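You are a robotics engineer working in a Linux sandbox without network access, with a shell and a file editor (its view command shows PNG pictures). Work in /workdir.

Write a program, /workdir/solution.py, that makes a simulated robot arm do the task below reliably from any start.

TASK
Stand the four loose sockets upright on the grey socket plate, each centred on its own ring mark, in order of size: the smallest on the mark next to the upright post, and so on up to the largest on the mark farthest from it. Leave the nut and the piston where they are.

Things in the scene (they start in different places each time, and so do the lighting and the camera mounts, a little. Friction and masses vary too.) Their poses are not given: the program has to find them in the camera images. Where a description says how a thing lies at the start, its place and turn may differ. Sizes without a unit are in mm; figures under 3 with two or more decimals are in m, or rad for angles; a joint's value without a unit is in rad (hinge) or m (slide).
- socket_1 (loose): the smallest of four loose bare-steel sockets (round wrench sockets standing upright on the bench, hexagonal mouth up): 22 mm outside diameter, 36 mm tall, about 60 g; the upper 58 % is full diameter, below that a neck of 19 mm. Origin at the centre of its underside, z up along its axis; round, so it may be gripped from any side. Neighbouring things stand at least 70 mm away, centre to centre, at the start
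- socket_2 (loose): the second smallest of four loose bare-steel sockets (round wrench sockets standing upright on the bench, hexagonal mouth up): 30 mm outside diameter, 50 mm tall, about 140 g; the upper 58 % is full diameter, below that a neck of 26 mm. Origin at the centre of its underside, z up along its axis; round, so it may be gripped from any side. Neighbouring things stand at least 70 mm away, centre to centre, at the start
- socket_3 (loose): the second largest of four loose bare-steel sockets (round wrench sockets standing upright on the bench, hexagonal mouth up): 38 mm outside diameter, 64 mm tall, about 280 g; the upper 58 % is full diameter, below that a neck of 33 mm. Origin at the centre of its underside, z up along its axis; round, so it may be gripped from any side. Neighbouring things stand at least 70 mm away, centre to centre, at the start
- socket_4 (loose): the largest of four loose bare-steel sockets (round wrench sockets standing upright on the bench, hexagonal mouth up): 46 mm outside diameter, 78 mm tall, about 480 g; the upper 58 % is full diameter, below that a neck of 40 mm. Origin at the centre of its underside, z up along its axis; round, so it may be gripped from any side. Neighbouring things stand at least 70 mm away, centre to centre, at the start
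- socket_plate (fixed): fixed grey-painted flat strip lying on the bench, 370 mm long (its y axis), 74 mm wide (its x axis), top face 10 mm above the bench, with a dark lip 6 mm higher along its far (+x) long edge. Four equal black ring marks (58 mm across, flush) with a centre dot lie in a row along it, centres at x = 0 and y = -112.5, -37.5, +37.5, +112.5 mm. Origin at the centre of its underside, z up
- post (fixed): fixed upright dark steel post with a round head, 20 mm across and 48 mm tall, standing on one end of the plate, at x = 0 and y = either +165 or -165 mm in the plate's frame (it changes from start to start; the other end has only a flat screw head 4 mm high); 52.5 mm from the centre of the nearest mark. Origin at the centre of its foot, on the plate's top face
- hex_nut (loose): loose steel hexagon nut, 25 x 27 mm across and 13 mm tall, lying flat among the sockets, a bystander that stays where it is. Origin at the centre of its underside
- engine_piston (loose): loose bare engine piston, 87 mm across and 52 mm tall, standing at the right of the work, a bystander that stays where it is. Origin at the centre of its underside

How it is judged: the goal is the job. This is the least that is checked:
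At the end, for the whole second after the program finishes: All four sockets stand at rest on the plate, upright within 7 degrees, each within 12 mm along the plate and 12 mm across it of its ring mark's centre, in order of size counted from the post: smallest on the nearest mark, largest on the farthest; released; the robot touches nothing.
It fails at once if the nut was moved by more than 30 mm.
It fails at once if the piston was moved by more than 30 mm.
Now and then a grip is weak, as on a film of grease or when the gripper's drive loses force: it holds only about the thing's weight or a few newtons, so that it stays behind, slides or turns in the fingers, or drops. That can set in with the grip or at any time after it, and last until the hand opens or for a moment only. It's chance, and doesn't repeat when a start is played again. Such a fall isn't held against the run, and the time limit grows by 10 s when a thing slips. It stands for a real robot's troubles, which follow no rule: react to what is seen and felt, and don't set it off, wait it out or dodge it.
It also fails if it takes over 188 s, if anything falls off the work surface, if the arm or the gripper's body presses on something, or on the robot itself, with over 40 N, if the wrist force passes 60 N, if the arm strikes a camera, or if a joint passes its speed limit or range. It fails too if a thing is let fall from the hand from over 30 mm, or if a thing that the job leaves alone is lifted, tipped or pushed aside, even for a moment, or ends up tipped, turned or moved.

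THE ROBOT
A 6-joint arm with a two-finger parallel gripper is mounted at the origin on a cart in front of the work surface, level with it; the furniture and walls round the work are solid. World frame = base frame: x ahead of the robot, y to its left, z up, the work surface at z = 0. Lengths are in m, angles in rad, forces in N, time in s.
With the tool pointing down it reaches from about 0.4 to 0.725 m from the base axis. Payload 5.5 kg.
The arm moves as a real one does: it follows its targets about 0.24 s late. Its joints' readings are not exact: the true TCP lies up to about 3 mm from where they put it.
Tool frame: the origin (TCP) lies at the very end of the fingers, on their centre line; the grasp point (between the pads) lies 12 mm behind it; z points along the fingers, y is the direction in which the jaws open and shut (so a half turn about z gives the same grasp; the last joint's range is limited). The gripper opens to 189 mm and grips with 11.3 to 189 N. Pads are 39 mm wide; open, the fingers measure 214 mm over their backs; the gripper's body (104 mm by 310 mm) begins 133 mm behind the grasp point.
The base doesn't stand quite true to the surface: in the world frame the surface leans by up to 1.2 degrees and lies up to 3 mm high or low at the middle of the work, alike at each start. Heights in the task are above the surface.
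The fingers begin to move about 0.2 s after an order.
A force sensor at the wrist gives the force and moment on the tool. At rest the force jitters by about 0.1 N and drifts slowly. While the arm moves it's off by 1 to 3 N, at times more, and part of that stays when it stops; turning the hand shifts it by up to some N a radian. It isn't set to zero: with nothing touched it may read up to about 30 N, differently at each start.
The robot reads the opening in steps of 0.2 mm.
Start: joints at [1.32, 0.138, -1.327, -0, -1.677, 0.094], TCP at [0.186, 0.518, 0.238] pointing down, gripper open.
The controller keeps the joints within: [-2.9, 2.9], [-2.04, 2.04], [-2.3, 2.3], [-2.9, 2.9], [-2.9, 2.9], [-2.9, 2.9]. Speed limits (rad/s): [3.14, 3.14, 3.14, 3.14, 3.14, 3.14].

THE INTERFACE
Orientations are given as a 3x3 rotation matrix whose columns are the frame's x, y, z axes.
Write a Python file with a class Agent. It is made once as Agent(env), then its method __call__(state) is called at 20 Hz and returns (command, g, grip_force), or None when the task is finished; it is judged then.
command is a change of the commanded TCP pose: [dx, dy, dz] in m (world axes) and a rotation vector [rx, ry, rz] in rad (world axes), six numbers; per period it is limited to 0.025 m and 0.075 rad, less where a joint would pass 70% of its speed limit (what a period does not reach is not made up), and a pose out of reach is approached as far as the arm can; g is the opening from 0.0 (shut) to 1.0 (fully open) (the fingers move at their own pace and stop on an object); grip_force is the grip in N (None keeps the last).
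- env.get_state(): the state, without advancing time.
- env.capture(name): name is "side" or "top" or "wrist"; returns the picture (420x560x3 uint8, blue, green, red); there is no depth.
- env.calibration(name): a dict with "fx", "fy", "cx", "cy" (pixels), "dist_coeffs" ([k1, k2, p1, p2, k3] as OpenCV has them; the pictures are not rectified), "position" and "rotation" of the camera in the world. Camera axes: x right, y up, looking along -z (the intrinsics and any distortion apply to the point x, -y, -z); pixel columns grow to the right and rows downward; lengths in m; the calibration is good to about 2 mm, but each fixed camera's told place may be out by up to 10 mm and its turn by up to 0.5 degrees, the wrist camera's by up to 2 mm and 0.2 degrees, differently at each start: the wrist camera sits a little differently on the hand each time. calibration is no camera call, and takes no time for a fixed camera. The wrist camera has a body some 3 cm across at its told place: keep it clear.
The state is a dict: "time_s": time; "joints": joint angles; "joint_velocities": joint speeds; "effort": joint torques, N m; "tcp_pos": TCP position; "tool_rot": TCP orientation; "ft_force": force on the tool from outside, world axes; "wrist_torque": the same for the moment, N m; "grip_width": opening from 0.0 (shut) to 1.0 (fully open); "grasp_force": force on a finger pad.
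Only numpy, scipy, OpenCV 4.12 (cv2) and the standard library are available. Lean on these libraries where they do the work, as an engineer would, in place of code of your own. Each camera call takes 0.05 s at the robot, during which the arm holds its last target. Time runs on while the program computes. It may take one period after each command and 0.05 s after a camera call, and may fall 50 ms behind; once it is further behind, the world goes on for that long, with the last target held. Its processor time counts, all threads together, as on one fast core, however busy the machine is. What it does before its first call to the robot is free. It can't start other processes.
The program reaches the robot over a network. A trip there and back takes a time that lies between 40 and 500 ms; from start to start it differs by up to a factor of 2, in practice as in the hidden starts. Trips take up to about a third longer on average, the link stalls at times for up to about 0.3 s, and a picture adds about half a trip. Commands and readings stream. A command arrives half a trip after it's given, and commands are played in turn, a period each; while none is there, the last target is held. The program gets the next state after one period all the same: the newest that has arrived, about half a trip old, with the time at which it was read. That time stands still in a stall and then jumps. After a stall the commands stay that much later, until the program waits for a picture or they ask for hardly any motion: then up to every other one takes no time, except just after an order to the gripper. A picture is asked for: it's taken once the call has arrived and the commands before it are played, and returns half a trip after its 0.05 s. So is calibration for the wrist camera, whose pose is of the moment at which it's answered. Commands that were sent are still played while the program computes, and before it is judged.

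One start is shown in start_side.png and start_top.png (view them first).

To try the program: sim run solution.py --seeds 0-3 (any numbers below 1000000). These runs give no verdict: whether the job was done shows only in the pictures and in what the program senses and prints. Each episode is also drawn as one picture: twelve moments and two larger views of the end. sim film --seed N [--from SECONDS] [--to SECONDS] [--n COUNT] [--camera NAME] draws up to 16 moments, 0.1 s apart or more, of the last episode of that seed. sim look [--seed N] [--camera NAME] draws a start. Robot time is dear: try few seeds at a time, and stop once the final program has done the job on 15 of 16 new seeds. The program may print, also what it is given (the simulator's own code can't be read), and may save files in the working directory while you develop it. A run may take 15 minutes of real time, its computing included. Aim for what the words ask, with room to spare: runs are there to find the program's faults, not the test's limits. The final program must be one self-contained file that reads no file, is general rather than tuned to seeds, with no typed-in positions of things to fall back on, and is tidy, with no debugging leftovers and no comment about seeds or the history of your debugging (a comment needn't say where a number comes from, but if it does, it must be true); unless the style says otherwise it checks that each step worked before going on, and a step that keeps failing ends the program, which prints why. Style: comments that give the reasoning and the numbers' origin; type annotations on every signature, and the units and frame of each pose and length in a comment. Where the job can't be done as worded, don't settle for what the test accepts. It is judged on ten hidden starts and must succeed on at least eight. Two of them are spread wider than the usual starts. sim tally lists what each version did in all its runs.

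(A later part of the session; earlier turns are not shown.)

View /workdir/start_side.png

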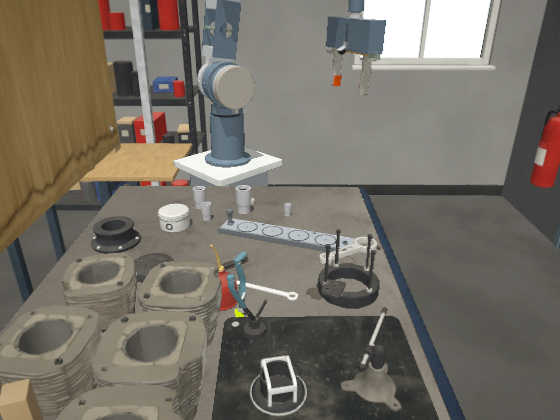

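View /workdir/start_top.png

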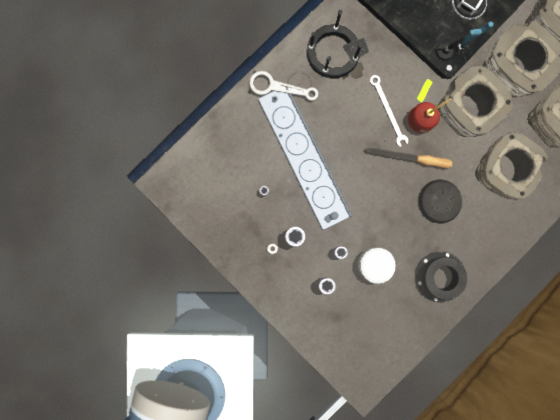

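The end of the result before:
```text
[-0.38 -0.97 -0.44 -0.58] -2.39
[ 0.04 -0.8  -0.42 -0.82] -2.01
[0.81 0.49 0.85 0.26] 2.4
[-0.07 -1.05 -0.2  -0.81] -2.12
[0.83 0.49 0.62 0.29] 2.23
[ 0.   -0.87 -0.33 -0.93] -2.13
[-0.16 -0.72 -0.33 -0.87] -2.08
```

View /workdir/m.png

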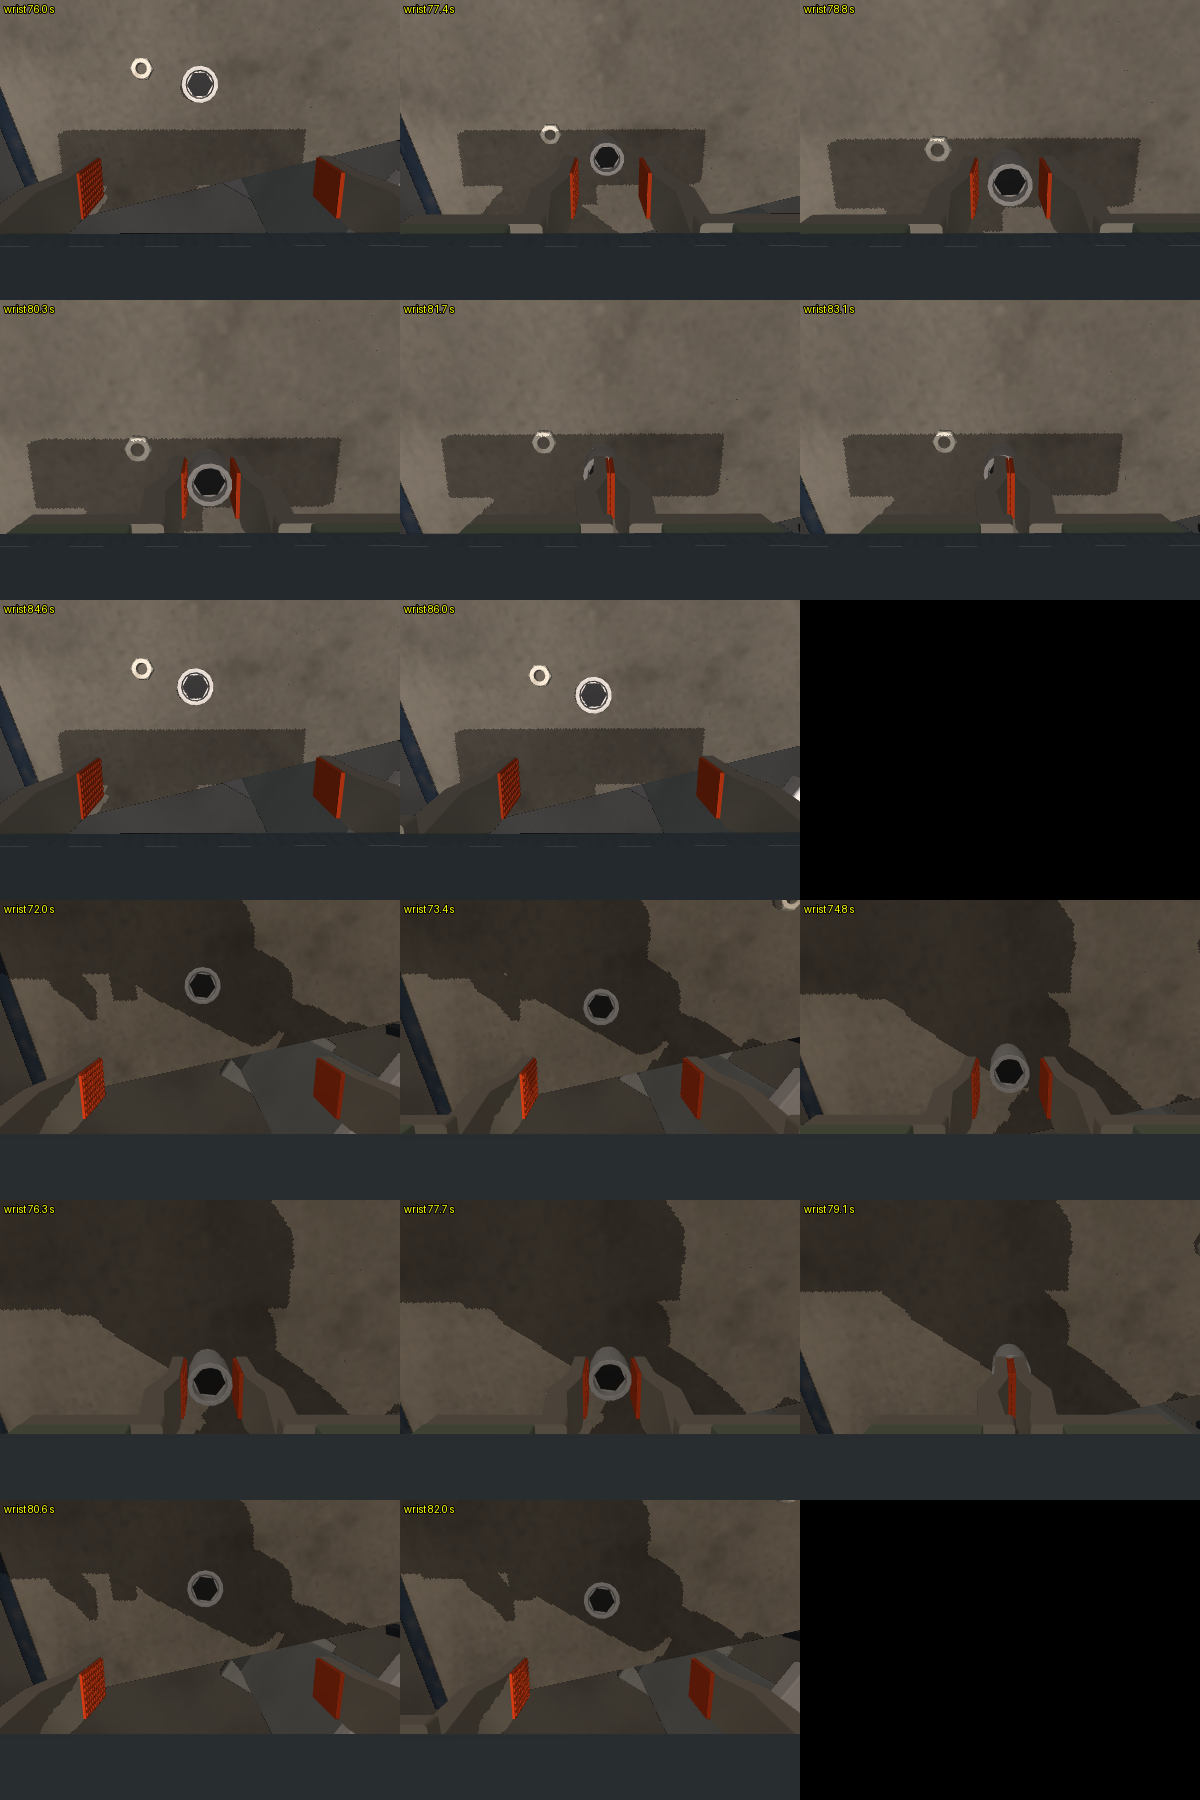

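```bash
cd /workdir; sim run solution.py --seeds 300-305
```

```text
seed 300: ran (107.96 s, 1.0 s of it while the program computed)
  peaks (forces smoothed over 0.04 s; joint_speed as a share of its limit): {'wrist_N': 28.53, 'joint_speed': 0.3}
  printed:
    44.1 s, socket 4: it is not seen upright between the fingers.
    Done: all four sockets stand on their marks.
seed 301: ran (95.47 s, 0.86 s of it while the program computed)
  peaks (forces smoothed over 0.04 s; joint_speed as a share of its limit): {'wrist_N': 30.07, 'joint_speed': 0.3}
  printed:
    Done: all four sockets stand on their marks.
seed 302: ran (106.12 s, 0.78 s of it while the program computed)
  peaks (forces smoothed over 0.04 s; joint_speed as a share of its limit): {'wrist_N': 33.05, 'joint_speed': 0.29}
  printed:
    Done: all four sockets stand on their marks.
seed 303: ran (117.38 s, 0.92 s of it while the program computed)
  peaks (forces smoothed over 0.04 s; joint_speed as a share of its limit): {'wrist_N': 32.2, 'joint_speed': 0.32}
  printed:
    41.4 s, socket 3: it is not seen upright between the fingers.
    50.6 s, socket 3: it is not seen upright between the fingers.
    Done: all four sockets stand on their marks.
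seed 304: ran (91.78 s, 1.13 s of it while the program computed)
  peaks (forces smoothed over 0.04 s; joint_speed as a share of its limit): {'wrist_N': 28.32, 'joint_speed': 0.29}
  printed:
    Done: all four sockets stand on their marks.
seed 305: ran (111.4 s, 0.94 s of it while the program computed)
  peaks (forces smoothed over 0.04 s; joint_speed as a share of its limit): {'wrist_N': 35.58, 'joint_speed': 0.29}
  printed:
    86.1 s, socket 1: it is not seen upright between the fingers.
    Done: all four sockets stand on their marks.
seed 300 drawn, picture: /workdir/pics/film_27_300.png
seed 301 drawn, picture: /workdir/pics/film_27_301.png
seed 302 drawn, picture: /workdir/pics/film_27_302.png
seed 303 drawn, picture: /workdir/pics/film_27_303.png
seed 304 drawn, picture: /workdir/pics/film_27_304.png
seed 305 drawn, picture: /workdir/pics/film_27_305.png
6 run
```

```bash
cd /workdir; sim run solution.py --seeds 306-310 | grep -v drawn
F=""; for a in "300 41.5 44.1" "303 38.8 41.4" "303 48 50.6" "305 83.5 86.1"; do set -- $a; F="$F $(sim film --seed $1 --from $2 --to $3 --n 3 --camera wrist | grep -o '/workdir.*png')"; done; python3 -c "
import cv2,sys,numpy as np;I=[cv2.imread(f) for f in sys.argv[1:]];I=[cv2.resize(i,None,fx=.6,fy=.6) for i in I];cv2.imwrite('m.png',np.vstack([np.hstack(I[:2]),np.hstack(I[2:])]))" $F
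```

View /workdir/m.png

```text
seed 306: ran (103.15 s, 1.01 s of it while the program computed)
  peaks (forces smoothed over 0.04 s; joint_speed as a share of its limit): {'wrist_N': 30.17, 'joint_speed': 0.33}
  printed:
    73.9 s, socket 1: it slid in the fingers.
    Done: all four sockets stand on their marks.
seed 307: ran (101.64 s, 0.98 s of it while the program computed)
  peaks (forces smoothed over 0.04 s; joint_speed as a share of its limit): {'wrist_N': 30.77, 'joint_speed': 0.32}
  printed:
    Done: all four sockets stand on their marks.
seed 308: ran (89.85 s, 0.98 s of it while the program computed)
  peaks (forces smoothed over 0.04 s; joint_speed as a share of its limit): {'wrist_N': 26.96, 'joint_speed': 0.3}
  printed:
    Done: all four sockets stand on their marks.
seed 309: ran (112.71 s, 0.92 s of it while the program computed)
  peaks (forces smoothed over 0.04 s; joint_speed as a share of its limit): {'wrist_N': 30.29, 'joint_speed': 0.3}
  printed:
    20.6 s, socket 4: it is not seen upright between the fingers.
    28.7 s, socket 4: it slid in the fingers.
    Done: all four sockets stand on their marks.
seed 310: ran (103.12 s, 0.67 s of it while the program computed)
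  peaks (forces smoothed over 0.04 s; joint_speed as a share of its limit): {'wrist_N': 30.24, 'joint_speed': 0.3}
  printed:
    Done: all four sockets stand on their marks.
5 run
```

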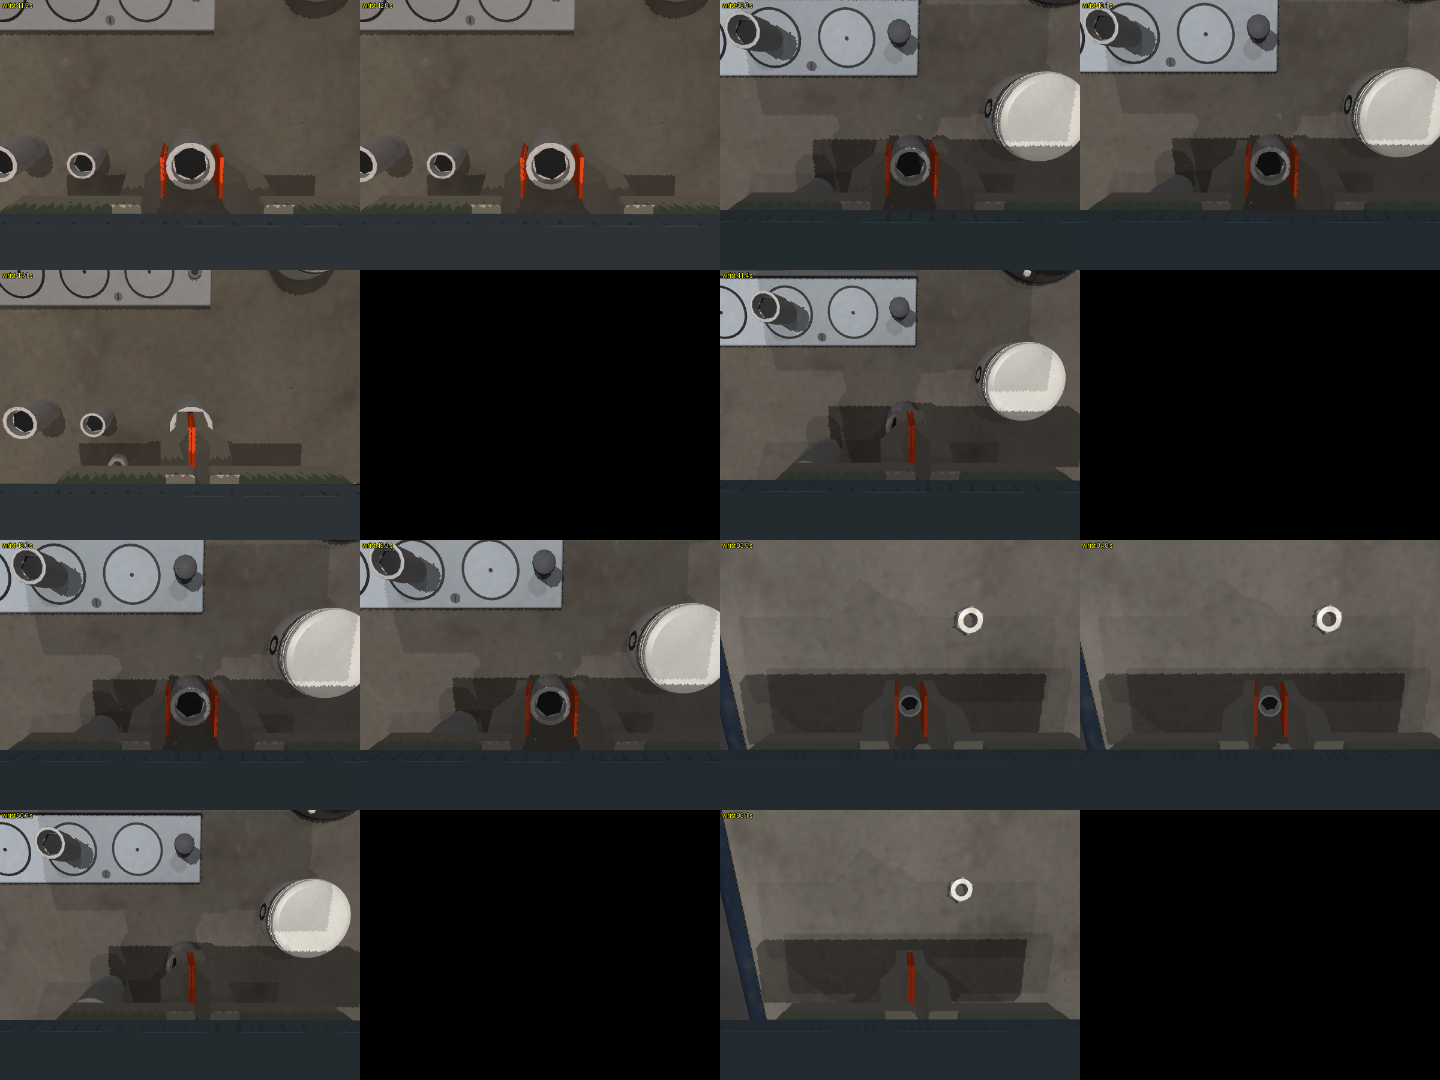

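```bash
cd /workdir; sim run solution.py --seeds 311-315 | grep -v drawn; sim tally | tail -8; python3 -c "
import cv2,glob,numpy as np
I=[cv2.putText(cv2.resize(cv2.imread(glob.glob(f'pics/film_*_{s}.png')[0])[675:1040,:600],None,fx=.75,fy=.75,interpolation=3),str(s),(5,265),0,.6,(0,255,0)) for s in range(300,316)]
cv2.imwrite('m.png',np.clip(1.5*np.vstack([np.hstack(I[i:i+4]) for i in range(0,16,4)]),0,255).astype('u1'))"
```

View /workdir/m.png

```text
seed 311: ran (97.77 s, 0.66 s of it while the program computed)
  peaks (forces smoothed over 0.04 s; joint_speed as a share of its limit): {'wrist_N': 28.2, 'joint_speed': 0.3}
  printed:
    20.5 s, socket 1: it is not seen upright between the fingers.
    Done: all four sockets stand on their marks.
seed 312: ran (97.74 s, 0.67 s of it while the program computed)
  peaks (forces smoothed over 0.04 s; joint_speed as a share of its limit): {'wrist_N': 33.17, 'joint_speed': 0.34}
  printed:
    Done: all four sockets stand on their marks.
seed 313: ran (92.4 s, 0.9 s of it while the program computed)
  peaks (forces smoothed over 0.04 s; joint_speed as a share of its limit): {'wrist_N': 31.6, 'joint_speed': 0.29}
  printed:
    Done: all four sockets stand on their marks.
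seed 314: ran (92.42 s, 0.69 s of it while the program computed)
  peaks (forces smoothed over 0.04 s; joint_speed as a share of its limit): {'wrist_N': 28.91, 'joint_speed': 0.38}
  printed:
    Done: all four sockets stand on their marks.
seed 315: ran (101.11 s, 0.72 s of it while the program computed)
  peaks (forces smoothed over 0.04 s; joint_speed as a share of its limit): {'wrist_N': 28.1, 'joint_speed': 0.3}
  printed:
    37.2 s, socket 4: it slid in the fingers.
    Done: all four sockets stand on their marks.
5 run
version 6, test.py: 1 runs, on seeds 4; peak wrist force 3 N, highest fall 0 mm, largest shift of a thing to be left alone 0 mm
version 7, test.py: 2 runs, on seeds 3-4; peak wrist force 35 N, highest fall 8 mm, largest shift of a thing to be left alone 36 mm
version 8, test2.py: 1 runs, on seeds 110; peak wrist force 5 N, highest fall 0 mm, largest shift of a thing to be left alone 0 mm
version 9, test.py: 2 runs, on seeds 123,125; peak wrist force 31 N, highest fall 0 mm, largest shift of a thing to be left alone 0 mm
version 10, test2.py: 1 runs, on seeds 110; peak wrist force 5 N, highest fall 4 mm, largest shift of a thing to be left alone 0 mm
version 11, test2.py: 1 runs, on seeds 110; peak wrist force 30 N, highest fall 8 mm, largest shift of a thing to be left alone 0 mm
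version 12, solution.py: 4 runs, on seeds 200-203; peak wrist force 32 N, highest fall 0 mm, largest shift of a thing to be left alone 0 mm
version 13, solution.py as it stands: 16 runs, on seeds 300-315; peak wrist force 36 N, highest fall 0 mm, largest shift of a thing to be left alone 0 mm
```

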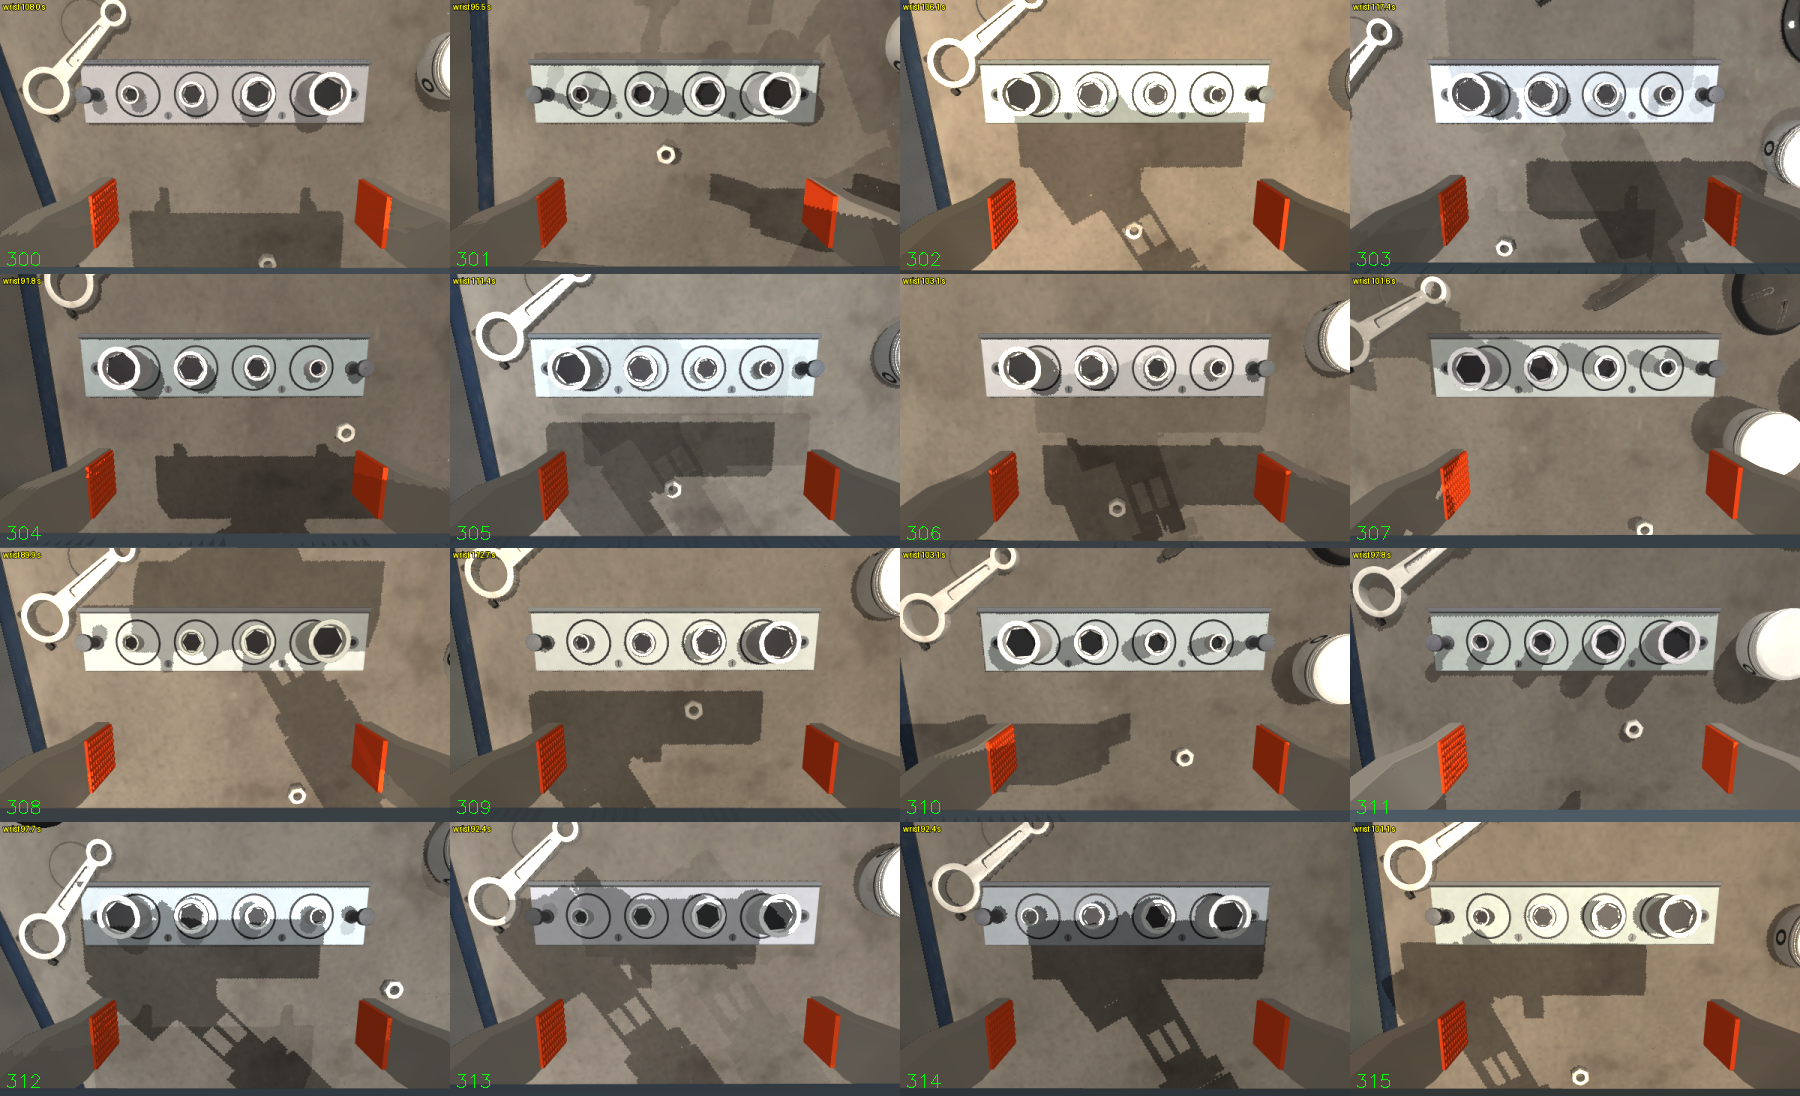

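```bash
cd /workdir; sim tally; grep -nE "DBG|pickle|seed|open\(" solution.py; F=""; for s in 3 4; do F="$F $(sim film --seed $s --from 0 --to 196 --n 12 --camera side | grep -o '/workdir.*png')"; done; python3 -c "
import cv2,sys,numpy as np;I=[cv2.imread(f) for f in sys.argv[1:]];print(I[0].shape)
T=[cv2.resize(i[r*225+85:r*225+145,c*300+70:c*300+205],None,fx=3.2,fy=3.2,interpolation=2) for i in I for r in range(3) for c in range(4)]
cv2.imwrite('m.png',np.clip(1.8*np.vstack([np.hstack(T[k:k+4]) for k in range(0,24,4)]),0,255).astype('u1'))" $F
```

View /workdir/m.png

```text
versions 1-1: 1 runs
version 2, probe.py: 3 runs, on seeds 0-2; peak wrist force 2 N, highest fall 0 mm, largest shift of a thing to be left alone 0 mm
version 3, test.py: 2 runs, on seeds 0-1; peak wrist force 41 N, highest fall 0 mm, largest shift of a thing to be left alone 0 mm
version 4, test.py: 1 runs, on seeds 2; peak wrist force 29 N, highest fall 2 mm, largest shift of a thing to be left alone 0 mm
version 5, test.py: 2 runs, on seeds 3-4; peak wrist force 61 N, highest fall 10 mm, largest shift of a thing to be left alone 36 mm
version 6, test.py: 1 runs, on seeds 4; peak wrist force 3 N, highest fall 0 mm, largest shift of a thing to be left alone 0 mm
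version 7, test.py: 2 runs, on seeds 3-4; peak wrist force 35 N, highest fall 8 mm, largest shift of a thing to be left alone 36 mm
version 8, test2.py: 1 runs, on seeds 110; peak wrist force 5 N, highest fall 0 mm, largest shift of a thing to be left alone 0 mm
version 9, test.py: 2 runs, on seeds 123,125; peak wrist force 31 N, highest fall 0 mm, largest shift of a thing to be left alone 0 mm
version 10, test2.py: 1 runs, on seeds 110; peak wrist force 5 N, highest fall 4 mm, largest shift of a thing to be left alone 0 mm
version 11, test2.py: 1 runs, on seeds 110; peak wrist force 30 N, highest fall 8 mm, largest shift of a thing to be left alone 0 mm
version 12, solution.py: 4 runs, on seeds 200-203; peak wrist force 32 N, highest fall 0 mm, largest shift of a thing to be left alone 0 mm
version 13, solution.py as it stands: 16 runs, on seeds 300-315; peak wrist force 36 N, highest fall 0 mm, largest shift of a thing to be left alone 0 mm
937:            yield from self.lay_in_the_open(socket)
941:            yield from self.lay_in_the_open(socket)
1045:    def lay_in_the_open(self, socket: Thing) -> Steps:
(675, 1200, 3)
```

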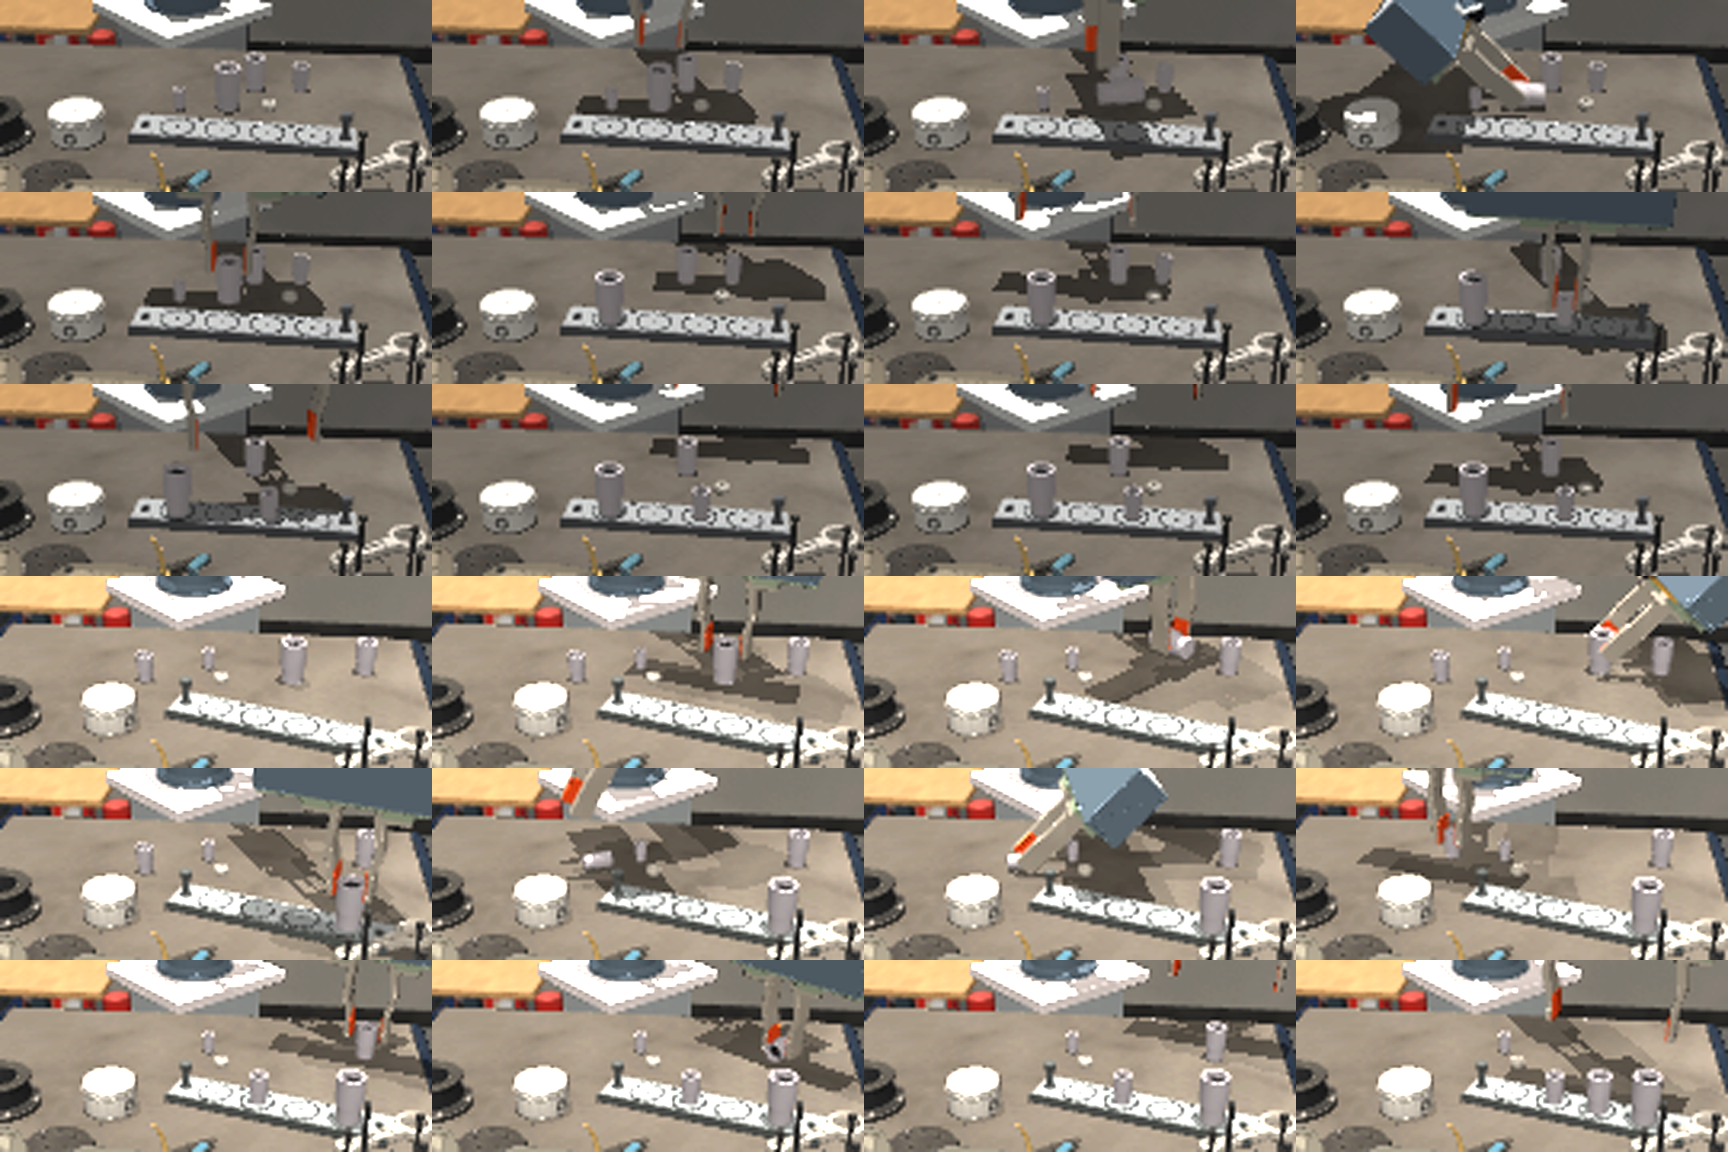

